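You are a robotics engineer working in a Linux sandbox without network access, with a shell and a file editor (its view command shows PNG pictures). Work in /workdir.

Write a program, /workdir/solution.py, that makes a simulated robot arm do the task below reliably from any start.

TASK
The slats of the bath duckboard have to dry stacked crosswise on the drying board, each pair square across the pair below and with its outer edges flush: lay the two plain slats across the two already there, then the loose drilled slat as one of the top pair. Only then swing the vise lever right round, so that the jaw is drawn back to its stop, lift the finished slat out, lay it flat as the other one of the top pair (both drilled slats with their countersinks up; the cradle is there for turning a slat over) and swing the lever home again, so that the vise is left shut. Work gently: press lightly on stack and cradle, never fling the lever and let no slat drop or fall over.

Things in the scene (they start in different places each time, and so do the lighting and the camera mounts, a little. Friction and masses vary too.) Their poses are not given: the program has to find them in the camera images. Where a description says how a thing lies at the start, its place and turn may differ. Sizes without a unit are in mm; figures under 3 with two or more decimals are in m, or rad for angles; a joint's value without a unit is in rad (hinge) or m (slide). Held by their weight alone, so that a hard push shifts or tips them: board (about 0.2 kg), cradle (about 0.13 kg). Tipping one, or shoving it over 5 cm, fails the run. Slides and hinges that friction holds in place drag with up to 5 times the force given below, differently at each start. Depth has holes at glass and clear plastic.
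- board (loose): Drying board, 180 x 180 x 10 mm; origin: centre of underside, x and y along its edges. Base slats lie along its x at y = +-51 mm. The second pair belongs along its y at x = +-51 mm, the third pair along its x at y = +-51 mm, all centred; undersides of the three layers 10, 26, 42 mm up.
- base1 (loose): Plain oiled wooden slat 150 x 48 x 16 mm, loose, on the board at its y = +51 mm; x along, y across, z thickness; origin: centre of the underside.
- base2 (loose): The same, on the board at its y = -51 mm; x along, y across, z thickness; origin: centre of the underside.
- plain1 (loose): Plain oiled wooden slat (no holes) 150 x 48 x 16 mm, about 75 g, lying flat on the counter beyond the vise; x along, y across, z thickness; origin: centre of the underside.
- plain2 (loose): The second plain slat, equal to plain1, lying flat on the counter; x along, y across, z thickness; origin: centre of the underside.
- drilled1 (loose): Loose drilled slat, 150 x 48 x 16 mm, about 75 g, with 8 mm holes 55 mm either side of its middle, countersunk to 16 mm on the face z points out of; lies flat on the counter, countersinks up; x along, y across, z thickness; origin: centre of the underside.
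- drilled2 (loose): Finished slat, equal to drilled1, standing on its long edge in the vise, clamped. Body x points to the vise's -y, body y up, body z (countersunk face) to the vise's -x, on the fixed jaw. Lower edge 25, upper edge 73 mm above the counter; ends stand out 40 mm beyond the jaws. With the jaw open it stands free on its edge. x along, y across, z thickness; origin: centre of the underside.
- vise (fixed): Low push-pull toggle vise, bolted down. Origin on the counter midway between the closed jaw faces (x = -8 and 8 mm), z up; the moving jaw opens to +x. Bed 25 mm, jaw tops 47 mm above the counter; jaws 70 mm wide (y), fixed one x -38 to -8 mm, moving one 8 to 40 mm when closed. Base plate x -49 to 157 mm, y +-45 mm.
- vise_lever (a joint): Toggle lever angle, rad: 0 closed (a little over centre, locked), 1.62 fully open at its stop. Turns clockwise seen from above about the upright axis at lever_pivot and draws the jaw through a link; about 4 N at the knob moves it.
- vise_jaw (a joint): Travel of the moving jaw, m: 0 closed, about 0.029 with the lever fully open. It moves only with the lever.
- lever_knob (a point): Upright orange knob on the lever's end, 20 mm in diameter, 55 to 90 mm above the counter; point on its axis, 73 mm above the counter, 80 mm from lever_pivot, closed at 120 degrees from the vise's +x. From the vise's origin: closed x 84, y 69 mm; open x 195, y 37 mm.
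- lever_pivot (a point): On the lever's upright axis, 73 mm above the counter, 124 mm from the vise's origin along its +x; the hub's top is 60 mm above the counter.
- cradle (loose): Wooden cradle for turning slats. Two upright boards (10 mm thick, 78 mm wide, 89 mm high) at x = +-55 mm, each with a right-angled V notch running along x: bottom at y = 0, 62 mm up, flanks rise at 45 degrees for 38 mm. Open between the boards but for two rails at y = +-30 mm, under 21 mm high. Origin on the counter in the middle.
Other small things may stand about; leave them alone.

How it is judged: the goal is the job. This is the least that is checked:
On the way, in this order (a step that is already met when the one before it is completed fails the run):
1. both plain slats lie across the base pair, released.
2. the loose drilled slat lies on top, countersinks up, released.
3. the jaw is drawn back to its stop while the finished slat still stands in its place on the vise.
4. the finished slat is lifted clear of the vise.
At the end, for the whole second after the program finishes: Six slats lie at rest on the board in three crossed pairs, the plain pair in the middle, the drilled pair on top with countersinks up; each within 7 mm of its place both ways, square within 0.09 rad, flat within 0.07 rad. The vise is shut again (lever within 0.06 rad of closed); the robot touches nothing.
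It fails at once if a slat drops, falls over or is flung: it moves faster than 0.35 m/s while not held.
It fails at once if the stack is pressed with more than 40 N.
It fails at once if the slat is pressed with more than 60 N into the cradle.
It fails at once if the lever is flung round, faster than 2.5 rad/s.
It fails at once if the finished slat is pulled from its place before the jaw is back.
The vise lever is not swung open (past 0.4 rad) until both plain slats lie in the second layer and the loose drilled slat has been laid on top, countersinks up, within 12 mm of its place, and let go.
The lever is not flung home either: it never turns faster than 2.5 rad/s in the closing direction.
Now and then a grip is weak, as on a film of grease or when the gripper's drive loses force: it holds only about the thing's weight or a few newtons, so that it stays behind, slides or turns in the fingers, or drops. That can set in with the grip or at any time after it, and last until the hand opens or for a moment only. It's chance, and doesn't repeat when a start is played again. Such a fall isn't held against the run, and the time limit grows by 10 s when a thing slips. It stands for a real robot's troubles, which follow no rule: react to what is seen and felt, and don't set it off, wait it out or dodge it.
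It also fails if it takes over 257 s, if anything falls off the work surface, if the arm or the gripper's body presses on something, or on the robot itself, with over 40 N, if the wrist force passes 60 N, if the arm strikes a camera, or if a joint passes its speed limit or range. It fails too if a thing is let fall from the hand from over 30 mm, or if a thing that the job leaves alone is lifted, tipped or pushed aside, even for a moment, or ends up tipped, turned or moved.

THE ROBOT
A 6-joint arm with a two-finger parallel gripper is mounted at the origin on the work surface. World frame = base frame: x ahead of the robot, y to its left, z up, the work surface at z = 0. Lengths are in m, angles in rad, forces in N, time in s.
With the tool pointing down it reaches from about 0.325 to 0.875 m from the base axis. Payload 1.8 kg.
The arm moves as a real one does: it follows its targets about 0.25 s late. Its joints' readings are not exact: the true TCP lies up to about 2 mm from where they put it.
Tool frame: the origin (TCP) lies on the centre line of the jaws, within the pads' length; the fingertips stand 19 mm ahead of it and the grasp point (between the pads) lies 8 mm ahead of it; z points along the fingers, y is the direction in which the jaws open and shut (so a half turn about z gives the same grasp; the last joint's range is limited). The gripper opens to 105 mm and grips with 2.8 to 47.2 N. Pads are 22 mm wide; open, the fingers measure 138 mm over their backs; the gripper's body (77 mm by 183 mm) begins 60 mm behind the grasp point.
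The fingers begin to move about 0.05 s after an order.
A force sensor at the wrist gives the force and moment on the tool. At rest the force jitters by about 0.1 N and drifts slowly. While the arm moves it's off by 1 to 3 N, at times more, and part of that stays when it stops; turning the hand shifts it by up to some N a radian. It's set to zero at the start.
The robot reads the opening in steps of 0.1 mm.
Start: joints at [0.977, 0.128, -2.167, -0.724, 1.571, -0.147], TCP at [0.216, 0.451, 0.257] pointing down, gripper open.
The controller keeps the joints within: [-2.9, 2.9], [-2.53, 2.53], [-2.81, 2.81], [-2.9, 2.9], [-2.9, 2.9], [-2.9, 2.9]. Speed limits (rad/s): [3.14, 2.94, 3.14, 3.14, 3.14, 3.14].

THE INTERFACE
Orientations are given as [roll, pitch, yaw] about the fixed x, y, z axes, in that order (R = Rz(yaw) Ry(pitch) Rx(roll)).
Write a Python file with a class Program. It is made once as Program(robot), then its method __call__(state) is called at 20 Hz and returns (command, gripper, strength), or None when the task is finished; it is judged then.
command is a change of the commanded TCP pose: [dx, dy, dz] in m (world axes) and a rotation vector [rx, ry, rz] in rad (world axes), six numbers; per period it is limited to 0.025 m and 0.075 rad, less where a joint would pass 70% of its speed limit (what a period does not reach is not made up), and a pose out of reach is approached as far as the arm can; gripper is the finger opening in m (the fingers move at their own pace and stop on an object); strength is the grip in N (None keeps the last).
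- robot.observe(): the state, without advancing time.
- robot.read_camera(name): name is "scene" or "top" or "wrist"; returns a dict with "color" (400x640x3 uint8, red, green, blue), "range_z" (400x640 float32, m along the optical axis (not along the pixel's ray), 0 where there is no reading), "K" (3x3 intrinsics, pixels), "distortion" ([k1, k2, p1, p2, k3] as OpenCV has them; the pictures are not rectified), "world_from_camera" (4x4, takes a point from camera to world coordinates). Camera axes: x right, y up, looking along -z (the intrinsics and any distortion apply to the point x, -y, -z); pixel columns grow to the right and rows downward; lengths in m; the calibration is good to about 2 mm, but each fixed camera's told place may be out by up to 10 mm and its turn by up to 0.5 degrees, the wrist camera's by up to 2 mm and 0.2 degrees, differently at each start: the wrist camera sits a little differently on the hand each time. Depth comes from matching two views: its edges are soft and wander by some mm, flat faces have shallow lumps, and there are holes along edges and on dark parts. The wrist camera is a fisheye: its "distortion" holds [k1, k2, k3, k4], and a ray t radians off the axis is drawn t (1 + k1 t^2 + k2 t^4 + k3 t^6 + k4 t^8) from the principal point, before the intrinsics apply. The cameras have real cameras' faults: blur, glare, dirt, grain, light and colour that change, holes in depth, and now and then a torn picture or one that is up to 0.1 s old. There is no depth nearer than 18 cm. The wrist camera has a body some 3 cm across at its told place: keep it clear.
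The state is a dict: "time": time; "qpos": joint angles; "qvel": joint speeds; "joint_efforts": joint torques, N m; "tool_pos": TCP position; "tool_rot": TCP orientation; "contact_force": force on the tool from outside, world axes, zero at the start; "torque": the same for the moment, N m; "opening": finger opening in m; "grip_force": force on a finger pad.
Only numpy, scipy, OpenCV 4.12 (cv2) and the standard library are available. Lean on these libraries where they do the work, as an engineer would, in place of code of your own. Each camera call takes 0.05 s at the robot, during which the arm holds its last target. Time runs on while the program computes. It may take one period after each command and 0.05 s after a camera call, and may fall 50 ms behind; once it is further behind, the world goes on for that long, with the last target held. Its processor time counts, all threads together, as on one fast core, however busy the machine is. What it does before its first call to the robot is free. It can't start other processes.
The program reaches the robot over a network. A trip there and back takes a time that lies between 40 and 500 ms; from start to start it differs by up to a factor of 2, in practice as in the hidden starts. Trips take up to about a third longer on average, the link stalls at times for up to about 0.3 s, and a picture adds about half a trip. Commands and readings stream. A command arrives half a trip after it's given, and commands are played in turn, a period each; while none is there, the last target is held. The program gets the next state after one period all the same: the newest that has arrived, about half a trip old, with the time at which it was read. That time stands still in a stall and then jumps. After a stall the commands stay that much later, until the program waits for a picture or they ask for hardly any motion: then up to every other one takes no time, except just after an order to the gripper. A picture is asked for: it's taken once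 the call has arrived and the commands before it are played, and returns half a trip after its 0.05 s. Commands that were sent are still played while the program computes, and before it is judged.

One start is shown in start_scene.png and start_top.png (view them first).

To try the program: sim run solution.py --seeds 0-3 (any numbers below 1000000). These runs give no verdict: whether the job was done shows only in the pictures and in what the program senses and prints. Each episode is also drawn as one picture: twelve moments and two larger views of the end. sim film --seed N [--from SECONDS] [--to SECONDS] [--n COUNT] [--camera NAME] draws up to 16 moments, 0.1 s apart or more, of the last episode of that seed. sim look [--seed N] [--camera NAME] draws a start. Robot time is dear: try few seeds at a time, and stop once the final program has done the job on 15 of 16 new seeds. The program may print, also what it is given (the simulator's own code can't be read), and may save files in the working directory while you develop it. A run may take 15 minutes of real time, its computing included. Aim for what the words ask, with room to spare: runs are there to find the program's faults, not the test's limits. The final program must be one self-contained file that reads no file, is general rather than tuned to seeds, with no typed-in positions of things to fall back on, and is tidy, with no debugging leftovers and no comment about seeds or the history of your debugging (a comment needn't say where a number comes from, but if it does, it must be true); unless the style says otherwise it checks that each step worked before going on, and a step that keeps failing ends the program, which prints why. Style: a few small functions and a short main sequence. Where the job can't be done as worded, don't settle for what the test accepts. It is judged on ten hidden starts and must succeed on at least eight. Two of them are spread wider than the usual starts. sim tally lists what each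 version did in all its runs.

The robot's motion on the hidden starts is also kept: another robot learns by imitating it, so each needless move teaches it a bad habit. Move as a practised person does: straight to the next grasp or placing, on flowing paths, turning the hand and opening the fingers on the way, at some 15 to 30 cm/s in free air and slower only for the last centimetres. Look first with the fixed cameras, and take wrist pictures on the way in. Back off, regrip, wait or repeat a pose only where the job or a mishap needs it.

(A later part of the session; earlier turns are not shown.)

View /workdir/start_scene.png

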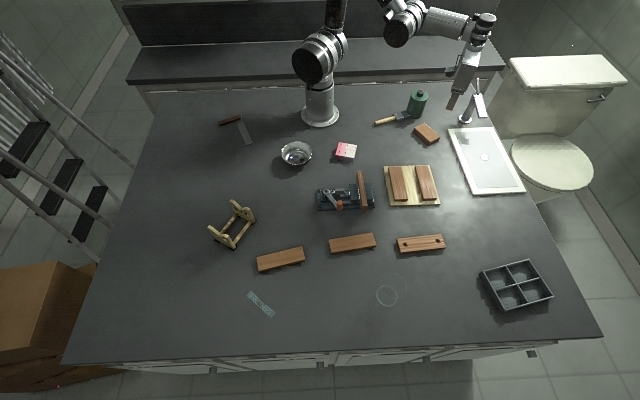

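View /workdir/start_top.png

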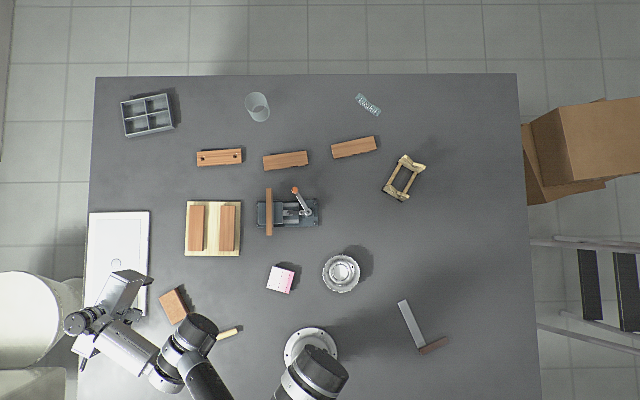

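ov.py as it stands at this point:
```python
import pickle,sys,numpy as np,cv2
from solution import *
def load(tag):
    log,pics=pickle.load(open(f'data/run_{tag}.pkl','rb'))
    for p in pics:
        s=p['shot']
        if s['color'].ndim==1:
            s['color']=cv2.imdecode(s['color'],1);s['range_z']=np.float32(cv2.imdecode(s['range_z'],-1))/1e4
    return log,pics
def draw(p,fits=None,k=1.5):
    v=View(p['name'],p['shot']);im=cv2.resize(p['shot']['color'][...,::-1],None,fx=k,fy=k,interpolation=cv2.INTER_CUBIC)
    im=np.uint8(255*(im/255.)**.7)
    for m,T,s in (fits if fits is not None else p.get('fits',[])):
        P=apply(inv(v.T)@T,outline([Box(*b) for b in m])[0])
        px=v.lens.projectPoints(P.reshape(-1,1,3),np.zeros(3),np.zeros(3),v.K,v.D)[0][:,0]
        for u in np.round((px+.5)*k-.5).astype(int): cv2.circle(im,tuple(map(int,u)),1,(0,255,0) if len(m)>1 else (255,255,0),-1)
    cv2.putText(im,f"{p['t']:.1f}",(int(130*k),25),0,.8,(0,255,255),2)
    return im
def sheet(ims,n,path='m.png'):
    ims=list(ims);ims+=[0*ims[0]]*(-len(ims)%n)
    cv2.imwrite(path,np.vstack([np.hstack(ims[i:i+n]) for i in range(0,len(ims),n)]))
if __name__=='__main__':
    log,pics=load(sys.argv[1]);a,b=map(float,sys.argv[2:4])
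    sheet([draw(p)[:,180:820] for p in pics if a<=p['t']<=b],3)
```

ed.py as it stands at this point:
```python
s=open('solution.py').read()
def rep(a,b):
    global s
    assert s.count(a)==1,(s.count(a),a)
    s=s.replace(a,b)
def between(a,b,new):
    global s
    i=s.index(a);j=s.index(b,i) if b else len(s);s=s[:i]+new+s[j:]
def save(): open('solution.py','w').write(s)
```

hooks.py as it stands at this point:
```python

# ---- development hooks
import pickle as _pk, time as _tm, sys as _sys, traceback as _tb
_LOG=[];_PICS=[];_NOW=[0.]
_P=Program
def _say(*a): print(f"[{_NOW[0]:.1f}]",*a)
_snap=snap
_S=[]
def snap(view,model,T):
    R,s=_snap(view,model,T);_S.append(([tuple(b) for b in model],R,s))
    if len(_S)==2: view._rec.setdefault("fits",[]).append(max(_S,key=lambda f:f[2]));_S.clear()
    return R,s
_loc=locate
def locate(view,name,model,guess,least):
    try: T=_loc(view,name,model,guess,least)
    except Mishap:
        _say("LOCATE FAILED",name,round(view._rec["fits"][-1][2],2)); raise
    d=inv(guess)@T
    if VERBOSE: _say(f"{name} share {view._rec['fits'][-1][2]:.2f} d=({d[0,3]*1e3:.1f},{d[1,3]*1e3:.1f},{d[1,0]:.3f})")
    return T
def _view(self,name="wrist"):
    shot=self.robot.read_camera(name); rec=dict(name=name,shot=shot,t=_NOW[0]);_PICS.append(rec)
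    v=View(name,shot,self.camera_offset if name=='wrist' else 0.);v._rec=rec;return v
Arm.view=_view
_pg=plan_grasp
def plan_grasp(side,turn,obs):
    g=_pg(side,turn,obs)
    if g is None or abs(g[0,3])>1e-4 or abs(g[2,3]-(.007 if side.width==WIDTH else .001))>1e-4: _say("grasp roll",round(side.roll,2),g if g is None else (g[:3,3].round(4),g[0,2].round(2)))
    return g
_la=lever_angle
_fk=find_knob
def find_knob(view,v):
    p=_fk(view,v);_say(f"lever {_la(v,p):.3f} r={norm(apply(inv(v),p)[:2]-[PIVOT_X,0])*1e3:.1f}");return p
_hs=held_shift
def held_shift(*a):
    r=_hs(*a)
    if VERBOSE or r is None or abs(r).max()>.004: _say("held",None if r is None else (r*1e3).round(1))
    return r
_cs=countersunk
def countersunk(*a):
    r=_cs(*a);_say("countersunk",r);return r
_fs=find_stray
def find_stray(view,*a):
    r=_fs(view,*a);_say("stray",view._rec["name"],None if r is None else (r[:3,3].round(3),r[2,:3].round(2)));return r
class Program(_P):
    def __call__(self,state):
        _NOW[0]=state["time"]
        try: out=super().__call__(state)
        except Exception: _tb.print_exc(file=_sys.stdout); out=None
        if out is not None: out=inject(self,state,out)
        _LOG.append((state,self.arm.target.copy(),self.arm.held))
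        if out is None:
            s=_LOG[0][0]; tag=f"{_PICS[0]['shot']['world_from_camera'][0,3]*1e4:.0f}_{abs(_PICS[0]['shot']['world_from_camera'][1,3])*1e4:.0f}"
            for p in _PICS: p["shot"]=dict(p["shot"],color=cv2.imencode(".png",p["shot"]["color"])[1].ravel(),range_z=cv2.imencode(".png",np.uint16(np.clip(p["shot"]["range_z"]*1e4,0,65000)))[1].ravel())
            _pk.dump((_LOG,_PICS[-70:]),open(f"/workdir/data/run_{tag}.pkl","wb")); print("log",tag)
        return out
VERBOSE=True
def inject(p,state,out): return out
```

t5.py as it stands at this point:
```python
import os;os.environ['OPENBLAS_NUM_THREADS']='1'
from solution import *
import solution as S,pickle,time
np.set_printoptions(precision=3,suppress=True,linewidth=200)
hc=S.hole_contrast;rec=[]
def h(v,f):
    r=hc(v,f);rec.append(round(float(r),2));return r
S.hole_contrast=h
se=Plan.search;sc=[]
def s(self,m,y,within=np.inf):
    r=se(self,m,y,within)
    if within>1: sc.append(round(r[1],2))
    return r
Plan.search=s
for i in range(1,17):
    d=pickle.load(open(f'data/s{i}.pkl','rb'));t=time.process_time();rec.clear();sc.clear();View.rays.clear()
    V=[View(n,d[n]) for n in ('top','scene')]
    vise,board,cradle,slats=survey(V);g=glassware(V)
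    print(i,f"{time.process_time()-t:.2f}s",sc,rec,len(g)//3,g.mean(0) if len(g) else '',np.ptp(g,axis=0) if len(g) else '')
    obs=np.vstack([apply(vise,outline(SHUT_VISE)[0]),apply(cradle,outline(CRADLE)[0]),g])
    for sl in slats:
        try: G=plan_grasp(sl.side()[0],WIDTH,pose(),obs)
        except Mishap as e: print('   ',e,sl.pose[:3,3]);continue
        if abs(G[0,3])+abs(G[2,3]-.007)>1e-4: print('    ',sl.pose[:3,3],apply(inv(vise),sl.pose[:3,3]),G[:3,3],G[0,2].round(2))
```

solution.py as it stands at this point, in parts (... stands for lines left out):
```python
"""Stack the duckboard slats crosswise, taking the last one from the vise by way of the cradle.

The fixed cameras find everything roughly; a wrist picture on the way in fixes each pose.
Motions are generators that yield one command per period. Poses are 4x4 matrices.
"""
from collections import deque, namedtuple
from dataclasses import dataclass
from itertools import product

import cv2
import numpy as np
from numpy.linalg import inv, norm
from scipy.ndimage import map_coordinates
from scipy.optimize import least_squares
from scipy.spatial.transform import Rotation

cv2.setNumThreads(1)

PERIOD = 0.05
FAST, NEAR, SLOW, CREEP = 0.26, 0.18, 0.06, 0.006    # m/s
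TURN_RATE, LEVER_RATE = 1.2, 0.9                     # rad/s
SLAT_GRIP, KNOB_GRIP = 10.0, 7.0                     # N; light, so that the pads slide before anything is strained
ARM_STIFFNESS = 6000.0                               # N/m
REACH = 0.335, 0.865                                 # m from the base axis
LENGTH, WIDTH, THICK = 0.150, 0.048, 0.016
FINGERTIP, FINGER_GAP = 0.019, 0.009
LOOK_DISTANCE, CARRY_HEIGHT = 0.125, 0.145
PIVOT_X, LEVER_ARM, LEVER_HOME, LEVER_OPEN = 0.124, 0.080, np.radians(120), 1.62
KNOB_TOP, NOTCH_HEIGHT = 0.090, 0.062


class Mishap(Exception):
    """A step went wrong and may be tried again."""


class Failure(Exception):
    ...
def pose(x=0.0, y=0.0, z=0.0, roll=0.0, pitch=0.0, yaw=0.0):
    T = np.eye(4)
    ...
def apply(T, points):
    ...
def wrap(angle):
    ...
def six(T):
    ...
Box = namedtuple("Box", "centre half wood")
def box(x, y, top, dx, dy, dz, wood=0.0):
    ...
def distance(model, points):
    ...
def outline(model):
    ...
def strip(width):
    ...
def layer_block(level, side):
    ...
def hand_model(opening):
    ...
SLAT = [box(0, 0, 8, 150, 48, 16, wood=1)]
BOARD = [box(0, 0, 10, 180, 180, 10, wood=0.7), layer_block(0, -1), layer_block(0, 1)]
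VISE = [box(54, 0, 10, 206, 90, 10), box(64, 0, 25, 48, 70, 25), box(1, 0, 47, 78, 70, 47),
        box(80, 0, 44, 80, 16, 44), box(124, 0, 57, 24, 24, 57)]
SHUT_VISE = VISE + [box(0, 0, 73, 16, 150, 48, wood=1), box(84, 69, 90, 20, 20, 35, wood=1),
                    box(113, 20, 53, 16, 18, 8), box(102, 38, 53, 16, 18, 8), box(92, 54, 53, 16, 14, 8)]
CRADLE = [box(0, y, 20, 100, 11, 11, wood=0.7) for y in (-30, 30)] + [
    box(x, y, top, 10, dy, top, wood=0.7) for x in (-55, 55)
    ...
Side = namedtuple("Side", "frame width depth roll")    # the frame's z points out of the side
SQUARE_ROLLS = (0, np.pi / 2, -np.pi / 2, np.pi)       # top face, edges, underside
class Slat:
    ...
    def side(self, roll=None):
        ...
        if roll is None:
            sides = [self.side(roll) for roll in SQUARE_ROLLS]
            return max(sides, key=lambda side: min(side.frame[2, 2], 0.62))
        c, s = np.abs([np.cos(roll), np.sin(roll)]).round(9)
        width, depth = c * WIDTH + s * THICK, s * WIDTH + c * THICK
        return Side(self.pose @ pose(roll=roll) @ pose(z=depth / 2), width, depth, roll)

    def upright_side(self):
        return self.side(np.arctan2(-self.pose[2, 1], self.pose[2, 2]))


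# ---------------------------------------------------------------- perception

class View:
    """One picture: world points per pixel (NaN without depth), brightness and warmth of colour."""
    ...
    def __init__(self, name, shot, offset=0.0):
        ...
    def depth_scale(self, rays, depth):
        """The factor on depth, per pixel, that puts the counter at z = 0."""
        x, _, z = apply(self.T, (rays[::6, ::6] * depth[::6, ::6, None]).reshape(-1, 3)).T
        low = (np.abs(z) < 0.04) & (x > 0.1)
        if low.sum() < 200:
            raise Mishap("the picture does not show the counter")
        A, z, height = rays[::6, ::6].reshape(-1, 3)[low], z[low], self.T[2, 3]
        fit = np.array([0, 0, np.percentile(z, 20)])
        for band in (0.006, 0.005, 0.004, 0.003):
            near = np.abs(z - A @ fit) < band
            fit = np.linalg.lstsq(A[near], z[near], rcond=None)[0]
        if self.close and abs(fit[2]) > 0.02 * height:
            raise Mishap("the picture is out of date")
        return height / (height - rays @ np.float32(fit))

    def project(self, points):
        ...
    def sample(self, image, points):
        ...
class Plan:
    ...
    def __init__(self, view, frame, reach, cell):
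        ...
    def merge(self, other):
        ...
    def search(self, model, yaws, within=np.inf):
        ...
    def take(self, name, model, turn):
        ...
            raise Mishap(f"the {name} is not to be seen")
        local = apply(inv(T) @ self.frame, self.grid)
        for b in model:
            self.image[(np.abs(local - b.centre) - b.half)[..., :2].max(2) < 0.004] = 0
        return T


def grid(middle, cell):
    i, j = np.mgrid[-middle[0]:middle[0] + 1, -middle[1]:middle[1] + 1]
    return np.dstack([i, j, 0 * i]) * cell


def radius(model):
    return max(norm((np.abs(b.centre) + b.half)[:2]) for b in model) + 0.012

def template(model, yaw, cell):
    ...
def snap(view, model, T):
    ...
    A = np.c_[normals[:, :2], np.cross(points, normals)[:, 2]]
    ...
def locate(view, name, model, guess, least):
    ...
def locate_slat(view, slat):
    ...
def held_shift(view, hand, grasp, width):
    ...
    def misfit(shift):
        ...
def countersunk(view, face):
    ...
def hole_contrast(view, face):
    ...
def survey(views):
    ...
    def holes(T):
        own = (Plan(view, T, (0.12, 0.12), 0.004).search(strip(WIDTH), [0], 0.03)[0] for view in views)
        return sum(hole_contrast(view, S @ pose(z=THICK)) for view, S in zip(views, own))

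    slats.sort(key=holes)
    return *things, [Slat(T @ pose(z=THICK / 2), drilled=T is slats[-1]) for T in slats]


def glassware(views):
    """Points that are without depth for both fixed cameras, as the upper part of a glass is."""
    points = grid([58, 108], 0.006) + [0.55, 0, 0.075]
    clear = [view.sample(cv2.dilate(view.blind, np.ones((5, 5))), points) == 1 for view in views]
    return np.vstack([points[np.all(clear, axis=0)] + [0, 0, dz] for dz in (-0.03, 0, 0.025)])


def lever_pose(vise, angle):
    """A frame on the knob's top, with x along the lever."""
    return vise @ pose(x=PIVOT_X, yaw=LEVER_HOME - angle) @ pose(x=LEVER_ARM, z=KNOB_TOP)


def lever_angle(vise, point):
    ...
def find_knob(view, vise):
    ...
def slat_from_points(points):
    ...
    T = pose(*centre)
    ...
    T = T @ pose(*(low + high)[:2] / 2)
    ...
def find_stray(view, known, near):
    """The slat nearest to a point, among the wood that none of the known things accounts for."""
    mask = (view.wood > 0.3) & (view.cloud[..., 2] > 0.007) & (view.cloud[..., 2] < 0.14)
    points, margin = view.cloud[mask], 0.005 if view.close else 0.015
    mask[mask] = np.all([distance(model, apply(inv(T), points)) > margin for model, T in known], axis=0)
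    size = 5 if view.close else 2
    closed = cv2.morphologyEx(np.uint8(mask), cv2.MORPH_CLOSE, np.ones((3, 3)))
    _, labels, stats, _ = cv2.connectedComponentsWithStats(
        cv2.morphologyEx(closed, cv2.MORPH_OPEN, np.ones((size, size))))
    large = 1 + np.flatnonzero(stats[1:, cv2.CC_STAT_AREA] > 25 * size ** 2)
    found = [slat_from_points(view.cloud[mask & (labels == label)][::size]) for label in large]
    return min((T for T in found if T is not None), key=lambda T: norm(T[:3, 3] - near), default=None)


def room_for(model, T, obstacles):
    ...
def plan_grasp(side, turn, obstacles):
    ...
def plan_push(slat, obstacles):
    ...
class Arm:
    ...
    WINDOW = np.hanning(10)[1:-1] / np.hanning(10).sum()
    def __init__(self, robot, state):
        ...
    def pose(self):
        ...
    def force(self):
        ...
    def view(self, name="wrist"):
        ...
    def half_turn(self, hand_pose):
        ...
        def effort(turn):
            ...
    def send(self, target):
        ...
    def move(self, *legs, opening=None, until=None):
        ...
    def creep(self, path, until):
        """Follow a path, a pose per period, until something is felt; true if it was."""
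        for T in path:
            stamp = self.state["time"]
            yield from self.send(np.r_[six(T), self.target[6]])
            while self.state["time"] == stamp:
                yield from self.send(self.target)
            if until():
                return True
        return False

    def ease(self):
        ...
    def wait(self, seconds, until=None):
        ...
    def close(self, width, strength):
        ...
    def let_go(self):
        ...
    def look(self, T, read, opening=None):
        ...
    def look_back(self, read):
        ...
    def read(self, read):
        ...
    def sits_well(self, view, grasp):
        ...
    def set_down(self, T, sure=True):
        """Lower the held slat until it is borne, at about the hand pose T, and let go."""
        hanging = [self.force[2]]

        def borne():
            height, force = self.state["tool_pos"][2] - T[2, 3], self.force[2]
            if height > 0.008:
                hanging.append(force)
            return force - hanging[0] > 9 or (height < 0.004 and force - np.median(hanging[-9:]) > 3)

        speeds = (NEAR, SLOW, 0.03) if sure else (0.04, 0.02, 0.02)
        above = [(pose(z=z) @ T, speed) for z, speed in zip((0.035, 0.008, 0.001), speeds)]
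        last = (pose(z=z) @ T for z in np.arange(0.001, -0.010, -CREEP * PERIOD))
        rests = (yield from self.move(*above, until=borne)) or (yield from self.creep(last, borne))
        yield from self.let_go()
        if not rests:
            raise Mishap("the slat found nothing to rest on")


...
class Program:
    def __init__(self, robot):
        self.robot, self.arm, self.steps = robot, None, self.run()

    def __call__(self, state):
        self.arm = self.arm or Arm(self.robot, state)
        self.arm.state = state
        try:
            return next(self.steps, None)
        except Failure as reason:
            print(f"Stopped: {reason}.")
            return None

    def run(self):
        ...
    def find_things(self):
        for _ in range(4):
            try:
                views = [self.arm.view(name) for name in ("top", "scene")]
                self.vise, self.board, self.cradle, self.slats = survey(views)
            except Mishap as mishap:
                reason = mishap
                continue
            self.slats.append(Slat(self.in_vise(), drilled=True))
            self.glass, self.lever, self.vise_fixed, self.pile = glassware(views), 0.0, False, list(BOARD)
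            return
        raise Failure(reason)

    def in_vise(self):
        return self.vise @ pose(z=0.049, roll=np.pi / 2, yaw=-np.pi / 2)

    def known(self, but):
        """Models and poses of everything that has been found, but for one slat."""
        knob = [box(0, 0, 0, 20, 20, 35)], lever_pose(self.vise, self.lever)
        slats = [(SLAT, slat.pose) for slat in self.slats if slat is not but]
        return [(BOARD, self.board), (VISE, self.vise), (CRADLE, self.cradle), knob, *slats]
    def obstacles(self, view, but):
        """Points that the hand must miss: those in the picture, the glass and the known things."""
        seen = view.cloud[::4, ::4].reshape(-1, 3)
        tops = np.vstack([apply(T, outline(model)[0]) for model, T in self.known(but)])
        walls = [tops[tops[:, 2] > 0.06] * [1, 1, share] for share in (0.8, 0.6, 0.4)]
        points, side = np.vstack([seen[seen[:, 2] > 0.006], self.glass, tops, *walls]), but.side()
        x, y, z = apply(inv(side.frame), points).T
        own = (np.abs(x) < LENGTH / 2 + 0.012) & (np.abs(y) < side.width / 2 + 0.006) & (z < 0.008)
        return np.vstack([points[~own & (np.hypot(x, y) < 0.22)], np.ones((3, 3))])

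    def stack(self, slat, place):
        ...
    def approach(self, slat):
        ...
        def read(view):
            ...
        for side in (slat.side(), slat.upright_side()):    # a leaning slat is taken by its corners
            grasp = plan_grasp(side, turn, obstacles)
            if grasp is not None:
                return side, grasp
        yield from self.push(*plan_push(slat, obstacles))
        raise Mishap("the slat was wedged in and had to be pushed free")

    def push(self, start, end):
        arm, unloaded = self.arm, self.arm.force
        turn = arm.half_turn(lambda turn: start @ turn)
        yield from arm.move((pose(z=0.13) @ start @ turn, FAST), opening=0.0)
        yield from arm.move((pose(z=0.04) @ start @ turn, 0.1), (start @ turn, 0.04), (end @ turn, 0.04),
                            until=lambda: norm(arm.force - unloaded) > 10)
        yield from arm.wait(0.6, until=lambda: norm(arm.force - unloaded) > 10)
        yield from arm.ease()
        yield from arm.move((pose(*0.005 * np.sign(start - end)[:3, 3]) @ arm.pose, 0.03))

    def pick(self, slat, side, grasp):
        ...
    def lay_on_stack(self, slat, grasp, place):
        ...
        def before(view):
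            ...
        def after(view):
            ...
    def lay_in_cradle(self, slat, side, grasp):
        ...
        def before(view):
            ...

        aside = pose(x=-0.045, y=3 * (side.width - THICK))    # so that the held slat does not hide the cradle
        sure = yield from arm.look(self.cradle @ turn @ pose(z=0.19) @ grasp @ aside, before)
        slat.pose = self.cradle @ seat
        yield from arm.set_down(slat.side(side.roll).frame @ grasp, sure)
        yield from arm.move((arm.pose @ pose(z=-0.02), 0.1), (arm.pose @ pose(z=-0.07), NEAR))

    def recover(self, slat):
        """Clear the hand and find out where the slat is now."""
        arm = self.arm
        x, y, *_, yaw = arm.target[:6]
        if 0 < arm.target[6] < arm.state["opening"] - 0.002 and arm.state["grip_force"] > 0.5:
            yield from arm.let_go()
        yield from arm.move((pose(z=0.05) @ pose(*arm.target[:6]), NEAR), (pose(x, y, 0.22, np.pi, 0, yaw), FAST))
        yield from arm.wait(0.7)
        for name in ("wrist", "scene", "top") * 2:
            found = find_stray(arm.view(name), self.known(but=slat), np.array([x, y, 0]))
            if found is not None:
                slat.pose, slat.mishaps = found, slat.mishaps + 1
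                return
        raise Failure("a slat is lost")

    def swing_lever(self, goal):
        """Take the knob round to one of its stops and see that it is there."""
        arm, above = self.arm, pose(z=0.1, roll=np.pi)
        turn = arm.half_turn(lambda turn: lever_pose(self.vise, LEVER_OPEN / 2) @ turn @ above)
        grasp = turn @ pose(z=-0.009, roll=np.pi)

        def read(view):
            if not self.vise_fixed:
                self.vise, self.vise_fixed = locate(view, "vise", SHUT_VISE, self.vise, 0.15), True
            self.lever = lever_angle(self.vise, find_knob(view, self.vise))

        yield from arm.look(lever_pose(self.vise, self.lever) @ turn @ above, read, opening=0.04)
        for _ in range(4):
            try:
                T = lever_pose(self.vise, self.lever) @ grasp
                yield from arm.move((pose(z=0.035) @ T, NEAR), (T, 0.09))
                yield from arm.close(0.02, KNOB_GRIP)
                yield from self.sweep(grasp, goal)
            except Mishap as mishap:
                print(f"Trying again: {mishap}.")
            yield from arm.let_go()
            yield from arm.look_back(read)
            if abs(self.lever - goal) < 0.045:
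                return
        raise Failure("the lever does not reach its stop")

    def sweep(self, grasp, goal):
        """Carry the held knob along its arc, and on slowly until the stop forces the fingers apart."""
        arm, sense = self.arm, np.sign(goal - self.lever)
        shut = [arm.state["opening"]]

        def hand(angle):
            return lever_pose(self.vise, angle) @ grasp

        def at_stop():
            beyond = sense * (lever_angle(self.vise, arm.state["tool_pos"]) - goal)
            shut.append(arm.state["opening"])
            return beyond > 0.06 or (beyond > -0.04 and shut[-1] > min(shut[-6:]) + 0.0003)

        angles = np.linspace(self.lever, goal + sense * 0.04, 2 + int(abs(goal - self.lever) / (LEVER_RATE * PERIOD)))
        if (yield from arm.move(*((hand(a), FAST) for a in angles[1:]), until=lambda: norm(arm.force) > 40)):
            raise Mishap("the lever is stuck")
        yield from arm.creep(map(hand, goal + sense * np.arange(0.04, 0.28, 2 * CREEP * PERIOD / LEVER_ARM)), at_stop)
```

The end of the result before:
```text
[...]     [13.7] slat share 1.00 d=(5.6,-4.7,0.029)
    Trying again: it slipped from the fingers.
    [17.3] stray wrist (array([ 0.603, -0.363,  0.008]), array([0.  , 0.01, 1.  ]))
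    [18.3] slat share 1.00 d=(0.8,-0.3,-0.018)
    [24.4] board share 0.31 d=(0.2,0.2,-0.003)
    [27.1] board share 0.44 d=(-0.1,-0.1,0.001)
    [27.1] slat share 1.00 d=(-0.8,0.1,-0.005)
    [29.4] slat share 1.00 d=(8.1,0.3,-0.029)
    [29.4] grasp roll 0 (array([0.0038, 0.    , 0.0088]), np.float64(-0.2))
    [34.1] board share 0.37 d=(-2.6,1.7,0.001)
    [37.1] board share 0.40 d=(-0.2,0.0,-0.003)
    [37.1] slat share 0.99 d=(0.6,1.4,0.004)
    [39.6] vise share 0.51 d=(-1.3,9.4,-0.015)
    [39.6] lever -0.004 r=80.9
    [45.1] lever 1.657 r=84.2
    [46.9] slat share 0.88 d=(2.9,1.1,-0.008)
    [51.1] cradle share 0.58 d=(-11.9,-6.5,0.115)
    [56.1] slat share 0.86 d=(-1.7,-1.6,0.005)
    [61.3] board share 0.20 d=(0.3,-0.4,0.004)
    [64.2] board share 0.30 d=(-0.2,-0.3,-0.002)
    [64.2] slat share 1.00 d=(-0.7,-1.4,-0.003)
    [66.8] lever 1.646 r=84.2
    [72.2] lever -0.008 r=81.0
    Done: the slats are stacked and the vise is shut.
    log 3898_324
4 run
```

```bash
cd /workdir; cat > t11.py <<'E'
from ov import *
np.set_printoptions(precision=1,suppress=True,linewidth=200)
STATIC=[VISE[0],VISE[1],box(-23,0,47,30,70,47),VISE[4]]
for tag in ('3851_389','3649_500','3857_307','3898_324','3702_201','3633_476','3648_313','3689_149','3864_447'):
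    log,pics=load(tag);vise=None;out=[]
    for i,p in enumerate(pics[2:]):
        f=p.get('fits',[])
        if f and len(f[0][0])==10: vise=f[0][1]
        if vise is not None and p['name']=='wrist' and (not f or len(f[0][0])==10):
            v=View('wrist',p['shot'])
            try: k=find_knob(v,vise)
            except Mishap: continue
            if norm(apply(inv(v.T),k)[:2])>.07: continue
            r=lambda V:f"{lever_angle(V,k):.3f}/{norm(apply(inv(V),k)[:2]-[PIVOT_X,0])*1e3:.1f}"
            V2,s=snap(v,VISE,vise);out.append(f"{r(V2)}({s:.2f})")
    print(tag,*out)
    t=np.array([l[0]['time'] for l in log]);h=np.array([l[2]==.02 for l in log])
    for seg in np.split(np.flatnonzero(h),np.flatnonzero(np.diff(np.flatnonzero(h))>1)+1):
        o=np.array([log[i][0]['opening'] for i in seg])*1e3;P=np.array([log[i][0]['tool_pos'] for i in seg]);tt=t[seg];k=np.r_[True,np.diff(tt)>0]
        a=np.array([lever_angle(vise,p) for p in P]);F=np.array([(log[i][0]['contact_force']-log[seg[0]-10][0]['contact_force'])@lever_pose(vise,x)[:3,1] for i,x in zip(seg,a)])
        if tag[:2] in('38','36') and tag not in('3648_313','3689_149','3864_447'): print('   open',o[:3],o[3:-8].max().round(1),o[-3:],'end',a[-1].round(3),'rate',np.abs(np.diff(a[k])/np.diff(tt[k])).max().round(2),'Ft',F[:40:3],F[-2:])
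E
python3 t11.py
```

```text
3851_389 0.005/81.2(0.44) 1.643/81.6(0.16) 1.610/80.5(0.20) 0.003/81.0(0.48)
   open [20.2 19.9 19.9] 19.9 [19.8 19.8 19.8] end 1.627 rate 0.93 Ft [-13.3  -8.6  -8.7   1.7   1.3   1.6   2.9   2.9   2.2   3.1   3.2   2.4   3.2   2.2] [ 3.5 11.8]
   open [19.8 19.8 19.8] 19.9 [19.8 19.8 19.9] end 0.011 rate 0.95 Ft [-1.2 -1.7 -0.7  0.5  0.7  0.8 -0.9 -1.7 -2.2 -1.6 -1.2 -0.   0.5  0.2] [ 0.2 -4.9]
3649_500 -0.001/80.9(0.44) 1.627/81.0(0.13) 1.613/80.9(0.18) -0.000/81.0(0.48)
   open [19.8 19.8 19.8] 19.8 [19.8 19.8 19.9] end 1.639 rate 1.0 Ft [ 1.4  2.9  3.2 -0.4  2.3 -0.7  2.2  4.2  4.9  3.7  4.7  3.4  2.4  3.8] [ 2.4 11.8]
   open [19.8 19.8 19.8] 19.9 [19.8 19.8 19.9] end -0.008 rate 0.94 Ft [-2.9 -3.6 -2.8 -1.8 -2.4 -1.6 -3.1 -2.9 -3.6 -3.9 -2.9 -2.8 -2.3 -1.7] [ -2.2 -10. ]
3857_307 0.011/80.9(0.42) 1.645/81.3(0.16) 1.633/81.4(0.21) -0.001/80.9(0.46)
   open [21.  20.  19.9] 19.9 [19.8 19.8 19.9] end 1.633 rate 0.95 Ft [-12.5 -11.7 -12.    2.5   2.7   1.8   3.3   4.6   5.    6.    4.7   5.7   5.9   5.3] [ 6.1 13.1]
   open [19.8 19.8 19.8] 19.9 [19.8 19.8 20. ] end 0.013 rate 0.97 Ft [-3.9 -4.5 -3.7 -2.2 -3.  -3.2 -3.1 -3.8 -4.8 -4.5 -5.  -5.1 -5.2 -4.1] [ -4.1 -15.4]
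3898_324 -0.003/80.7(0.44) 1.632/81.1(0.14) 1.624/80.5(0.19) -0.000/81.2(0.46)
   open [19.8 19.8 19.8] 19.8 [19.8 19.8 19.9] end 1.662 rate 1.0 Ft [-1.9  0.   0.4 -4.6  3.3  2.9  4.3  5.3  6.8  7.3  5.8  6.1  8.1  6.5] [ 7.  14.3]
   open [19.8 19.8 19.8] 19.8 [19.8 19.9 20. ] end 0.006 rate 0.92 Ft [-5.5 -5.7 -4.4 -4.3 -6.7 -5.6 -4.5 -5.  -3.7 -5.  -3.4 -4.6 -3.9 -3.5] [ -6.6 -12.8]
3702_201 0.008/81.5(0.43) 1.637/81.7(0.15) 1.625/81.4(0.20) 0.005/81.6(0.48)
3633_476 -0.012/81.3(0.41) 1.628/81.1(0.15) 1.646/81.4(0.19) -0.005/81.3(0.44)
   open [20.4 19.9 19.8] 19.9 [19.8 19.8 20.2] end 1.634 rate 0.93 Ft [-13.5  -7.1  -7.3   2.2   3.2   2.7   3.9   5.2   5.9   7.    5.3   6.7   6.6   6.5] [10.2 15.6]
   open [19.8 19.8 19.8] 19.9 [19.9 20.  20.3] end -0.002 rate 0.93 Ft [-1.9 -3.  -3.  -1.2 -3.6 -3.7 -4.3 -4.4 -5.6 -6.3 -5.3 -5.6 -4.1 -4.8] [-13.8 -13.9]
3648_313 -0.001/81.2(0.48) 1.622/82.4(0.16) 1.639/81.7(0.19) 0.007/80.9(0.48)
3689_149 0.001/82.4(0.39) 1.632/81.9(0.14) 1.603/80.9(0.17) 0.002/81.1(0.47)
3864_447 -0.008/81.1(0.43) 1.614/81.4(0.16) 1.642/80.4(0.19) 0.356/81.5(0.46) -0.007/80.9(0.46)
```

```bash
cd /workdir; python3 - <<'E'
from ed import *
rep("abs(fit[2]) > 0.02 * height","abs(fit[2]) > 0.03 * height")
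rep('''SLAT_GRIP, KNOB_GRIP = 10.0, 7.0                     # N; light, so that the pads slide before anything is strained
''','''SLAT_GRIP, KNOB_GRIP = 10.0, 7.0                     # N; light, so the pads slide under strain
''')
rep('''        rests = (yield from self.move(*above, until=borne)) or (yield from self.creep(last, borne))
        yield from self.let_go()
        if not rests:
            raise Mishap("the slat found nothing to rest on")
''','''        if not (yield from self.move(*above, until=borne)):
            yield from self.creep(last, borne)
        yield from self.let_go()
''')
rep('''until something is felt; true if it was."""''','''until something is felt; it holds still while the link stalls."""''')
rep('''            if until():
                return True
        return False

    def ease''','''            if until():
                return

    def ease''')
rep("        except Failure as reason:","        except (Failure, Mishap) as reason:")
rep('''        self.robot, self.arm, self.steps = robot, None, self.run()
''','''        self.robot, self.arm, self.steps = robot, None, self.run()
        self.vise = self.board = self.cradle = self.slats = self.glass = None
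        self.lever, self.pile = 0.0, list(BOARD)
''')
rep('''            self.glass, self.lever, self.vise_fixed, self.pile = glassware(views), 0.0, False, list(BOARD)
''','''            self.glass = glassware(views, self.known(but=None))
''')
between("def glassware(","def lever_pose",'''def glassware(views, known):
    """Points on free counter that are without depth for both fixed cameras, as a glass is."""
    points = grid([58, 108], 0.006) + [0.55, 0, 0.075]
    clear = [view.sample(cv2.dilate(view.blind, np.ones((5, 5))), points) == 1 for view in views]
    points = points[np.all(clear, axis=0)]
    free = np.all([distance(model, apply(inv(T), points * [1, 1, 0])) > 0.025 for model, T in known], axis=0)
    return np.vstack([points[free] + [0, 0, dz] for dz in (-0.03, 0, 0.025)])


''')
between("    def recover(self","    def sweep(",'''    def recover(self, slat):
        """Clear the hand and find out where the slat is now."""
        arm = self.arm
        x, y, *_, yaw = six(arm.pose)
        if 0 < arm.target[6] < arm.state["opening"] - 0.002 and arm.state["grip_force"] > 0.5:
            yield from arm.let_go()
        yield from arm.move((pose(*arm.target[:6]) @ pose(z=-0.05), NEAR), (pose(x, y, 0.22, np.pi, 0, yaw), FAST))
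        yield from arm.wait(0.7)
        for name in ("wrist", "scene", "top") * 2:
            with suppress(Mishap):
                slat.pose = find_stray(arm.view(name), self.known(but=slat), np.array([x, y, 0]))
                slat.mishaps += 1
                return
        raise Failure("a slat is lost")

    def swing_lever(self, goal):
        """Take the knob round to one of its stops and see that it is there."""
        arm, above, sense = self.arm, pose(z=0.1, roll=np.pi), np.sign(goal - self.lever)
        turn = arm.half_turn(lambda turn: lever_pose(self.vise, LEVER_OPEN / 2) @ turn @ above)
        grasp = turn @ pose(z=-0.009, roll=np.pi)

        def before(view):
            if goal == LEVER_OPEN:
                self.vise = locate(view, "vise", SHUT_VISE, self.vise, 0.15)
            self.lever = lever_angle(self.vise, find_knob(view, self.vise))

        def shortfall(view):
            knob = find_knob(view, self.vise)
            self.lever = lever_angle(self.vise, knob)
            return sense * (goal - lever_angle(snap(view, VISE, self.vise)[0], knob))

        yield from arm.look(lever_pose(self.vise, self.lever) @ turn @ above, before, opening=0.04)
        for _ in range(4):
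            try:
                T = lever_pose(self.vise, self.lever) @ grasp
                yield from arm.move((pose(z=0.09) @ T, NEAR), (pose(z=0.035) @ T, NEAR), (T, 0.09), opening=0.04)
                yield from arm.close(KNOB_WIDTH, KNOB_GRIP)
                yield from self.sweep(grasp, goal, sense)
            except Mishap as mishap:
                print(f"Trying again: {mishap}.")
            yield from arm.let_go()
            if (yield from arm.look_back(shortfall)) < 0.04:
                return
        raise Failure("the lever does not reach its stop")

''')
between("    def sweep(",None,'''    def sweep(self, grasp, goal, sense):
        """Carry the held knob along its arc, and on slowly until the stop forces the fingers apart."""
        arm, openings = self.arm, []

        def hand(angle):
            return lever_pose(self.vise, angle) @ grasp

        def stuck():
            return norm(arm.force) > 40 or arm.state["opening"] > KNOB_WIDTH + 0.01

        def at_stop():
            beyond = sense * (lever_angle(self.vise, arm.state["tool_pos"]) - goal)
            openings.append(arm.state["opening"])
            return beyond > 0.08 or stuck() or (beyond > -0.05 and openings[-1] > min(openings[-6:]) + 0.0003)

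        arc = np.arange(self.lever, goal + sense * 0.04, sense * LEVER_RATE * PERIOD)
        if (yield from arm.move(*((hand(angle), FAST) for angle in arc[1:]), until=stuck)):
            raise Mishap("the lever did not follow the hand")
        last = goal + sense * np.arange(0.04, 0.28, 2 * CREEP * PERIOD / LEVER_ARM)
        yield from arm.creep(map(hand, last), at_stop)
''')
rep("KNOB_TOP, NOTCH_HEIGHT = 0.090, 0.062","KNOB_TOP, KNOB_WIDTH, NOTCH_HEIGHT = 0.090, 0.020, 0.062")
rep("from dataclasses","from contextlib import suppress\nfrom dataclasses")
rep('''    return min((T for T in found if T is not None), key=lambda T: norm(T[:3, 3] - near), default=None)
''','''    found = [T for T in found if T is not None]
    if not found:
        raise Mishap("the slat is not to be seen")
    return min(found, key=lambda T: norm(T[:3, 3] - near))
''')
rep('''    def push(self, start, end):
''','''    def push(self, start, end):
        """Push along a line with shut fingers, giving up if it takes force."""
''')
rep('''        yield from arm.move((pose(*0.005 * np.sign(start - end)[:3, 3]) @ arm.pose, 0.03))
''','''        yield from arm.move((pose(*0.1 * (start - end)[:3, 3]) @ arm.pose, 0.03))
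''')
rep('''    def in_vise(self):
''','''    def in_vise(self):
        """The finished slat's pose on the vise's bed, countersinks to the fixed jaw."""
''')
rep("np.hypot(x, y) < 0.22)], np.ones((3, 3))])","np.hypot(x, y) < 0.22)], np.ones((3, 3))])    # never empty")
rep('''    def upright_side(self):
''','''    def upright_side(self):
        """The slat as seen by a hand whose jaws shut horizontally."""
''')
rep('''def grid(middle, cell):
''','''def grid(middle, cell):
    """Points of a plane grid that runs so many cells to either side of the origin."""
''')
save()
h=open('hooks.py').read()
h=h.replace('r=_fs(view,*a);_say','_say("look",view._rec["name"]);r=_fs(view,*a);_say')
open('hooks.py','w').write(h)
E
awk 'length>120' solution.py; wc -l solution.py; sed -n '140,445p' solution.py; sed -i 's/glassware(V)/glassware(V,[(VISE,vise)]+[(SLAT,s.pose) for s in slats])/; /obs=np/,$d' t5.py; python3 t5.py | cut -c1-150 | sed -n '1p;9p;11p'
```

```text
861 solution.py
        return self.side(np.arctan2(-self.pose[2, 1], self.pose[2, 2]))


# ---------------------------------------------------------------- perception

class View:
    """One picture: world points per pixel (NaN without depth), brightness and warmth of colour."""
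    rays = {}

    def __init__(self, name, shot, offset=0.0):
        self.close = name == "wrist"
        self.lens = cv2.fisheye if self.close else cv2
        self.K, self.D = np.array(shot["K"], float), np.array(shot["distortion"], float)
        self.told = shot["world_from_camera"]
        self.T = self.told @ pose(x=offset) @ np.diag([1.0, -1, -1, 1])
        depth = shot["range_z"].copy()
        if name not in self.rays:
            pixels = np.dstack(np.meshgrid(*map(np.arange, depth.shape[::-1]))).astype(float)
            flat = self.lens.undistortPoints(pixels.reshape(-1, 1, 2), self.K, self.D)
            self.rays[name] = np.float32(np.dstack([flat.reshape(pixels.shape), np.ones(depth.shape)]))
        self.blind = cv2.morphologyEx(np.uint8(depth == 0), cv2.MORPH_OPEN, np.ones((7, 7)))
        depth[(depth == 0) | (cv2.dilate(self.blind, np.ones((7, 7))) > 0)] = np.nan
        depth *= self.depth_scale(self.rays[name], depth)
        self.cloud = cv2.transform(self.rays[name] * depth[..., None], self.T[:3])
        rgb = cv2.GaussianBlur(np.float32(shot["color"]), (0, 0), 0.7) + 8
        self.grey, warmth = cv2.log(rgb[..., 1]), cv2.log(rgb[..., 0] / rgb[..., 2])
        counter = np.abs(self.cloud[::6, ::6, 2]) < 0.005
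        self.wood = np.clip((warmth - np.median(warmth[::6, ::6][counter])) / 0.5, 0, 1)

    def depth_scale(self, rays, depth):
        """The factor on depth, per pixel, that puts the counter at z = 0."""
        x, _, z = apply(self.T, (rays[::6, ::6] * depth[::6, ::6, None]).reshape(-1, 3)).T
        low = (np.abs(z) < 0.04) & (x > 0.1)
        if low.sum() < 200:
            raise Mishap("the picture does not show the counter")
        A, z, height = rays[::6, ::6].reshape(-1, 3)[low], z[low], self.T[2, 3]
        fit = np.array([0, 0, np.percentile(z, 20)])
        for band in (0.006, 0.005, 0.004, 0.003):
            near = np.abs(z - A @ fit) < band
            fit = np.linalg.lstsq(A[near], z[near], rcond=None)[0]
        if self.close and abs(fit[2]) > 0.03 * height:
            raise Mishap("the picture is out of date")
        return height / (height - rays @ np.float32(fit))

    def project(self, points):
        """Columns and rows at which world points appear."""
        local = apply(inv(self.T), points).reshape(-1, 1, 3)
        return self.lens.projectPoints(local, np.zeros(3), np.zeros(3), self.K, self.D)[0][:, 0].T

    def sample(self, image, points):
        """The image's values where world points appear; NaN outside the picture."""
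        u, v = np.round(self.project(points)).astype(int)
        inside = (u >= 0) & (u < image.shape[1]) & (v >= 0) & (v < image.shape[0])
        values = np.full((len(u), *image.shape[2:]), np.nan)
        values[inside] = image[v[inside], u[inside]]
        return values.reshape(*points.shape[:-1], *image.shape[2:])


class Plan:
    """A map of height (in slat thicknesses) and wood colour, seen down the z axis of a frame."""

    def __init__(self, view, frame, reach, cell):
        self.frame, self.cell = frame, cell
        self.middle = np.round(np.array(reach) / cell).astype(int)
        shape, step = 2 * self.middle + 1, 2 if view.close else 1
        points = apply(inv(frame), view.cloud[::step, ::step].reshape(-1, 3))
        keep = (np.abs(points) < [*(self.middle * cell), 0.12]).all(1)
        points, wood = points[keep], view.wood[::step, ::step].ravel()[keep]
        index = (np.round(points[:, :2] / cell).astype(int) + self.middle) @ [shape[1], 1]
        weights = np.maximum(points[:, 2], 0) / THICK, wood, None
        sums = np.stack([np.bincount(index, w, shape.prod()).reshape(shape) for w in weights])
        height, wood, count = (cv2.GaussianBlur(np.float32(s), (0, 0), 0.6) for s in sums)
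        self.image = np.dstack([height, wood]) / np.maximum(count, 1e-3)[..., None]
        self.seen = np.minimum(count / 0.2, 1)
        self.grid = grid(self.middle, cell)

    def merge(self, other):
        """Add another camera's map, shifted onto this one, and split their difference in place."""
        own, new = np.clip(self.image, 0, 2), np.clip(other.image, 0, 2)
        match = cv2.matchTemplate(own, new[6:-6, 6:-6], cv2.TM_CCOEFF_NORMED)
        shift = np.array(cv2.minMaxLoc(match)[3][::-1]) - 6
        image, seen = (np.roll(a, shift, (0, 1)) for a in (other.image, other.seen))
        height = self.image[..., 0] * self.seen + image[..., 0] * seen
        self.image[..., 0] = height / np.maximum(self.seen + seen, 1e-3)
        self.image[..., 1] = np.maximum(self.image[..., 1], image[..., 1])
        self.seen = np.maximum(self.seen, seen)
        self.frame = self.frame @ pose(*(-shift * self.cell / 2))

    def search(self, model, yaws, within=np.inf):
        """The pose at which a model explains the map best, and the share that it explains."""
        fields = [*np.moveaxis(self.image, 2, 0), (self.image ** 2).sum(2), 1]
        allowed, found = np.uint8(norm(self.grid, axis=2) <= within), []
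        for yaw in yaws:
            shape, mask = template(model, yaw, self.cell)
            kernels = shape[..., 0], shape[..., 1], mask, (shape ** 2).sum(2)
            height, wood, present, expected = (
                cv2.filter2D(field * self.seen, -1, kernel, borderType=cv2.BORDER_CONSTANT)
                for field, kernel in zip(fields, kernels))
            score = (2 * (height + wood) - present) / (0.8 * expected + 0.2 * kernels[3].sum())
            _, best, _, (j, i) = cv2.minMaxLoc(score, allowed)
            found.append((self.frame @ pose(*self.grid[i, j], yaw=yaw), best))
        return max(found, key=lambda item: item[1])

    def take(self, name, model, turn):
        """Find a thing anywhere on the map and wipe it off."""
        T, score = self.search(model, np.radians(np.arange(0, turn, 10)))
        if score < (0.3 if model is CRADLE else 0.55):
            raise Mishap(f"the {name} is not to be seen")
        local = apply(inv(T) @ self.frame, self.grid)
        for b in model:
            self.image[(np.abs(local - b.centre) - b.half)[..., :2].max(2) < 0.004] = 0
        return T


def grid(middle, cell):
    """Points of a plane grid that runs so many cells to either side of the origin."""
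    i, j = np.mgrid[-middle[0]:middle[0] + 1, -middle[1]:middle[1] + 1]
    return np.dstack([i, j, 0 * i]) * cell


def radius(model):
    return max(norm((np.abs(b.centre) + b.half)[:2]) for b in model) + 0.012


def template(model, yaw, cell):
    """A model's own map, and the mask of the area that it and a narrow margin cover."""
    x, y, _ = np.moveaxis(grid([int(radius(model) / cell)] * 2, cell) @ pose(yaw=yaw)[:3, :3], 2, 0)
    image, mask = np.zeros((*x.shape, 2)), np.zeros(x.shape)
    for b in sorted(model, key=lambda b: b.centre[2] + b.half[2]):
        out = np.maximum(np.abs(x - b.centre[0]) - b.half[0], np.abs(y - b.centre[1]) - b.half[1])
        share = np.clip(0.5 - out / (1.5 * cell), 0, 1)[..., None]
        image += share * ([(b.centre[2] + b.half[2]) / THICK, b.wood] - image)
        mask[out < 0.012] = 1
    return np.float32(image), np.float32(mask)


def snap(view, model, T):
    """Slide a model in its plane onto the steps in depth; also gives the share of edges found."""
    points, normals = outline(model)
    probes = points[:, None] + np.linspace(-0.007, 0.007, 15)[:, None] * normals[:, None]
    A = np.c_[normals[:, :2], np.cross(points, normals)[:, 2]]
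    for _ in range(4):
        drop = points[:, 2:] - apply(inv(T), view.sample(view.cloud, apply(T, probes)))[..., 2]
        level = np.minimum(np.fmax.reduce(drop[:, -3:], axis=1) / 2, 0.02)
        on, off = np.abs(drop) < level[:, None], drop >= level[:, None]
        found = (level > 0.003) & (np.abs(drop[:, :3]) < 0.005).any(1) & ((on | off).sum(1) > 11)
        sight = apply(inv(T), view.T[:3, 3]) - points
        side_face = level * np.maximum((sight * normals).sum(1), 0) / sight[:, 2]
        offset = np.where(found, (on.sum(1) - off.sum(1)) * 0.0005 - side_face, 0)
        weighted = A.T * found / (1 + (offset / 0.003) ** 2)
        x, y, yaw = np.linalg.solve(weighted @ A + np.diag([0.5, 0.5, 0.002]), weighted @ offset)
        T = T @ pose(x, y, yaw=yaw)
    return T, np.mean(found & (np.abs(offset) < 0.003))


def locate(view, name, model, guess, least):
    """The pose of a thing near a guess; least is the share of its edges that must be seen."""
    plan = Plan(view, guess, [radius(model) + 0.035] * 2, 0.004)
    rough, _ = plan.search(model, np.radians(np.arange(-12, 13, 4)), within=0.035)
    T, share = max((snap(view, model, start) for start in (rough, guess)), key=lambda fit: fit[1])
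    if share < least:
        raise Mishap(f"the {name} is not where it was expected")
    return T


def locate_slat(view, slat):
    side = slat.side()
    guess = side.frame @ pose(z=-THICK)
    slat.pose = locate(view, "slat", strip(side.width), guess, 0.45) @ inv(guess) @ slat.pose


def held_shift(view, hand, grasp, width):
    """How far the held slat is from where the grasp has it, in its side's frame; None if it is not there.

    The slat is too near for depth, so its outline is that of the blind patch ahead of the fingers.
    """
    inside, outside = (cv2.distanceTransform(mask, cv2.DIST_L2, 5) for mask in (view.blind, 1 - view.blind))
    side, edge = hand @ inv(grasp), outside - inside + 1    # the patch is about a pixel too wide
    points, normals = outline(strip(width))
    facing = ((apply(inv(side), view.T[:3, 3]) - points) * normals).sum(1) > 0
    points[:, 2] = np.where(facing, -THICK, 0)
    points = points[(apply(inv(grasp), points)[:, 0] > 0.02) & (view.project(apply(side, points))[1] > 10)]

    def misfit(shift):
        pixels = view.project(apply(side, points + shift))[::-1]
        return np.r_[map_coordinates(edge, pixels, float, order=1, mode="nearest"), 100 * shift]

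    fit = least_squares(misfit, np.zeros(3), loss="soft_l1", f_scale=2, max_nfev=15)
    return fit.x if np.mean(np.abs(fit.fun[:-3]) < 4) > 0.7 else None


def countersunk(view, face):
    """Whether the wood just round both holes is shaded otherwise than the grain beside it."""
    turns = np.linspace(0, 2 * np.pi, 40, endpoint=False)
    ring = 0.0064 * np.c_[np.cos(turns), np.sin(turns), 0 * turns]
    rims, *grain = (view.sample(view.grey, apply(face, np.vstack([ring + [x, 0, 0], ring - [x, 0, 0]])))
                    for x in (0.055, 0.038, 0.034))
    return np.nanmedian(np.abs(rims - np.mean(grain, axis=0))) > 0.12


def hole_contrast(view, face):
    """How much darker than the wood around them both hole places on a slat's face are."""
    spots = cv2.morphologyEx(view.grey, cv2.MORPH_BLACKHAT, np.ones((29, 29) if view.close else (7, 7)))
    patches = [apply(face, grid([4, 4], 0.003) + [x, 0, 0]) for x in (-0.055, 0.055)]
    return min(np.nan_to_num(view.sample(spots, patch)).max() for patch in patches)


def survey(views):
    """Rough poses of vise, board, cradle and the loose slats (the drilled one last)."""
    plan, other = (Plan(view, pose(x=0.55), (0.35, 0.65), 0.008) for view in views)
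    plan.merge(other)
    things = [plan.take("vise", SHUT_VISE, 360), plan.take("board", BOARD, 180)]
    slats = [plan.take("loose slat", strip(WIDTH), 180) for _ in range(3)]
    things.append(plan.take("cradle", CRADLE, 180))

    def holes(T):
        own = (Plan(view, T, (0.12, 0.12), 0.004).search(strip(WIDTH), [0], 0.03)[0] for view in views)
        return sum(hole_contrast(view, S @ pose(z=THICK)) for view, S in zip(views, own))

    slats.sort(key=holes)
    return *things, [Slat(T @ pose(z=THICK / 2), drilled=T is slats[-1]) for T in slats]


def glassware(views, known):
    """Points on free counter that are without depth for both fixed cameras, as a glass is."""
    points = grid([58, 108], 0.006) + [0.55, 0, 0.075]
    clear = [view.sample(cv2.dilate(view.blind, np.ones((5, 5))), points) == 1 for view in views]
    points = points[np.all(clear, axis=0)]
    free = np.all([distance(model, apply(inv(T), points * [1, 1, 0])) > 0.025 for model, T in known], axis=0)
    return np.vstack([points[free] + [0, 0, dz] for dz in (-0.03, 0, 0.025)])


def lever_pose(vise, angle):
    """A frame on the knob's top, with x along the lever."""
    return vise @ pose(x=PIVOT_X, yaw=LEVER_HOME - angle) @ pose(x=LEVER_ARM, z=KNOB_TOP)


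def lever_angle(vise, point):
    x, y, _ = apply(inv(vise), point)
    return LEVER_HOME - np.arctan2(y, x - PIVOT_X)


def find_knob(view, vise):
    points = view.cloud[np.abs(view.cloud[..., 2] - KNOB_TOP) < 0.005]
    reach = norm(apply(inv(vise), points)[:, :2] - [PIVOT_X, 0], axis=1)
    points = points[np.abs(reach - LEVER_ARM) < 0.016]
    if len(points) < 80:
        raise Mishap("the lever's knob is not to be seen")
    return points[norm(points - np.median(points, axis=0), axis=1) < 0.015].mean(0)


def slat_from_points(points):
    """The pose of a slat whose largest visible side these points hold, or None."""
    a, b, c = np.random.default_rng(0).choice(points, (3, 80))
    normals = np.cross(b - a, c - a)
    normals /= norm(normals, axis=1, keepdims=True) + 1e-12
    flat = np.abs(points @ normals.T - (a * normals).sum(1)) < 0.003
    points = points[flat[:, np.argmax(flat.sum(0) * (np.abs(normals[:, 2]) > 0.5))]]
    centre = points.mean(0)
    x, _, z = np.linalg.svd(points - centre, full_matrices=False)[2]
    z = z * np.sign(z[2])
    T = pose(*centre)
    T[:3, :3] = np.c_[x, np.cross(z, x), z]
    low, high = np.percentile(apply(inv(T), points), [1, 99], axis=0)
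    length, width, _ = high - low
    if not (0.1 < length < 0.175 and width < 0.06):
        return None
    T = T @ pose(*(low + high)[:2] / 2)
    return T @ (pose(z=-THICK / 2) if width > 0.028 else pose(z=-WIDTH / 2, roll=np.pi / 2))


def find_stray(view, known, near):
    """The slat nearest to a point, among the wood that none of the known things accounts for."""
    mask = (view.wood > 0.3) & (view.cloud[..., 2] > 0.007) & (view.cloud[..., 2] < 0.14)
    points, margin = view.cloud[mask], 0.005 if view.close else 0.015
    mask[mask] = np.all([distance(model, apply(inv(T), points)) > margin for model, T in known], axis=0)
    size = 5 if view.close else 2
    closed = cv2.morphologyEx(np.uint8(mask), cv2.MORPH_CLOSE, np.ones((3, 3)))
    _, labels, stats, _ = cv2.connectedComponentsWithStats(
        cv2.morphologyEx(closed, cv2.MORPH_OPEN, np.ones((size, size))))
    large = 1 + np.flatnonzero(stats[1:, cv2.CC_STAT_AREA] > 25 * size ** 2)
    found = [slat_from_points(view.cloud[mask & (labels == label)][::size]) for label in large]
    found = [T for T in found if T is not None]
    if not found:
        raise Mishap("the slat is not to be seen")
    return min(found, key=lambda T: norm(T[:3, 3] - near))


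def room_for(model, T, obstacles):
    """The gap between a model and the obstacles, ignoring a stray point or two."""
    return np.partition(distance(model, apply(inv(T), obstacles)), 2)[2]


def plan_grasp(side, turn, obstacles):
    """The hand's pose in a side's frame, central and square if there is room; None if there is none at all."""
    hand = hand_model(side.width + 2 * FINGER_GAP)
    corners = np.vstack([b.centre + b.half * list(product((-1, 1), repeat=3)) for b in hand])
    bite, options = 0.018 if side.width == THICK else side.depth - 0.004, []
    for shift, lean, less in product((0, -0.015, 0.015, -0.03, 0.03, -0.045, 0.045),
                                     (0, -0.2, 0.2, -0.4, 0.4), (0, 0.003)):
        tip = pose(shift, 0, less - bite + 0.011 * abs(np.sin(lean)), pitch=lean)
        grasp = tip @ turn @ pose(z=FINGERTIP, roll=np.pi)
        T = side.frame @ grasp
        room = min(room_for(hand, T, obstacles), apply(T, corners)[:, 2].min() + 0.004)
        options.append((min(room, 0.007) - 0.07 * abs(shift) - 0.004 * abs(lean) - 0.5 * less, room, grasp))
        if options[0][1] > 0.005:
1 1.25s [0.88, 0.96, 0.92, 0.89, 0.88, 0.71] [0.83, 0.5, 0.05, 0.05, 0.05, 0.03] 137 [0.806 0.175 0.073] [0.084 0.072 0.055]
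9 0.82s [0.87, 0.96, 0.9, 0.88, 0.88, 0.52] [0.02, 0.01, 0.89, 0.9, 0.02, 0.02] 0  
11 1.07s [0.87, 0.96, 0.93, 0.91, 0.9, 0.64] [1.08, 0.59, 0.08, 0.02, 0.07, 0.06] 0
```

```bash
cd /workdir; python3 - <<'E'
from ed import *
rep("np.ones((29, 29) if view.close else (7, 7))","np.ones((7, 7))")
rep('''        if name not in self.rays:''','''        lens = self.K.tobytes(), self.D.tobytes()
        if lens not in self.rays:''')
rep("self.rays[name] = np","self.rays[lens] = np")
rep("self.depth_scale(self.rays[name], depth)","self.depth_scale(self.rays[lens], depth)")
rep("cv2.transform(self.rays[name]","cv2.transform(self.rays[lens]")
rep('''                slat.pose = find_stray(arm.view(name), self.known(but=slat), np.array([x, y, 0]))
''','''                T = find_stray(arm.view(name), self.known(but=slat), np.array([x, y, 0]))
                reversed_face = slat.drilled and T[:3, 2] @ slat.pose[:3, 2] < -0.5
                slat.pose = T @ pose(roll=np.pi) if reversed_face else T    # likeliest: it faces as before
''')
save()
E
sim run solution.py --seeds 100-103
```

```text
seed 100: ran (68.63 s, 0.33 s of it while the program computed)
  peaks (forces smoothed over 0.04 s; joint_speed as a share of its limit): {'wrist_N': 16.85, 'joint_speed': 0.38}
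  printed:
    Done: the slats are stacked and the vise is shut.
seed 101: ran (105.28 s, 0.51 s of it while the program computed)
  peaks (forces smoothed over 0.04 s; joint_speed as a share of its limit): {'wrist_N': 17.76, 'joint_speed': 0.66}
  printed:
    Trying again: it slipped from the fingers.
    Trying again: the fingers did not close on it.
    Trying again: the fingers did not close on it.
    Trying again: the fingers did not close on it.
    Trying again: the fingers did not close on it.
    Trying again: the fingers did not close on it.
    Trying again: the fingers did not close on it.
    Trying again: the fingers did not close on it.
    Trying again: the fingers did not close on it.
    Stopped: a slat could not be brought to its place.
seed 102: ran (72.17 s, 0.49 s of it while the program computed)
  peaks (forces smoothed over 0.04 s; joint_speed as a share of its limit): {'wrist_N': 19.11, 'joint_speed': 0.43}
  printed:
    Done: the slats are stacked and the vise is shut.
seed 103: stopped at 16.01 s: the force at the wrist passed 60 N (16.01 s, 0.63 s of it while the program computed)
  peaks (forces smoothed over 0.04 s; joint_speed as a share of its limit): {'wrist_N': 62.51, 'joint_speed': 0.3}
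  printed:
    Trying again: the slat shifted in the fingers.
seed 100 drawn, picture: /workdir/pics/film_38_100.png
seed 101 drawn, picture: /workdir/pics/film_38_101.png
seed 102 drawn, picture: /workdir/pics/film_38_102.png
seed 103 drawn, picture: /workdir/pics/film_38_103.png
4 run
```

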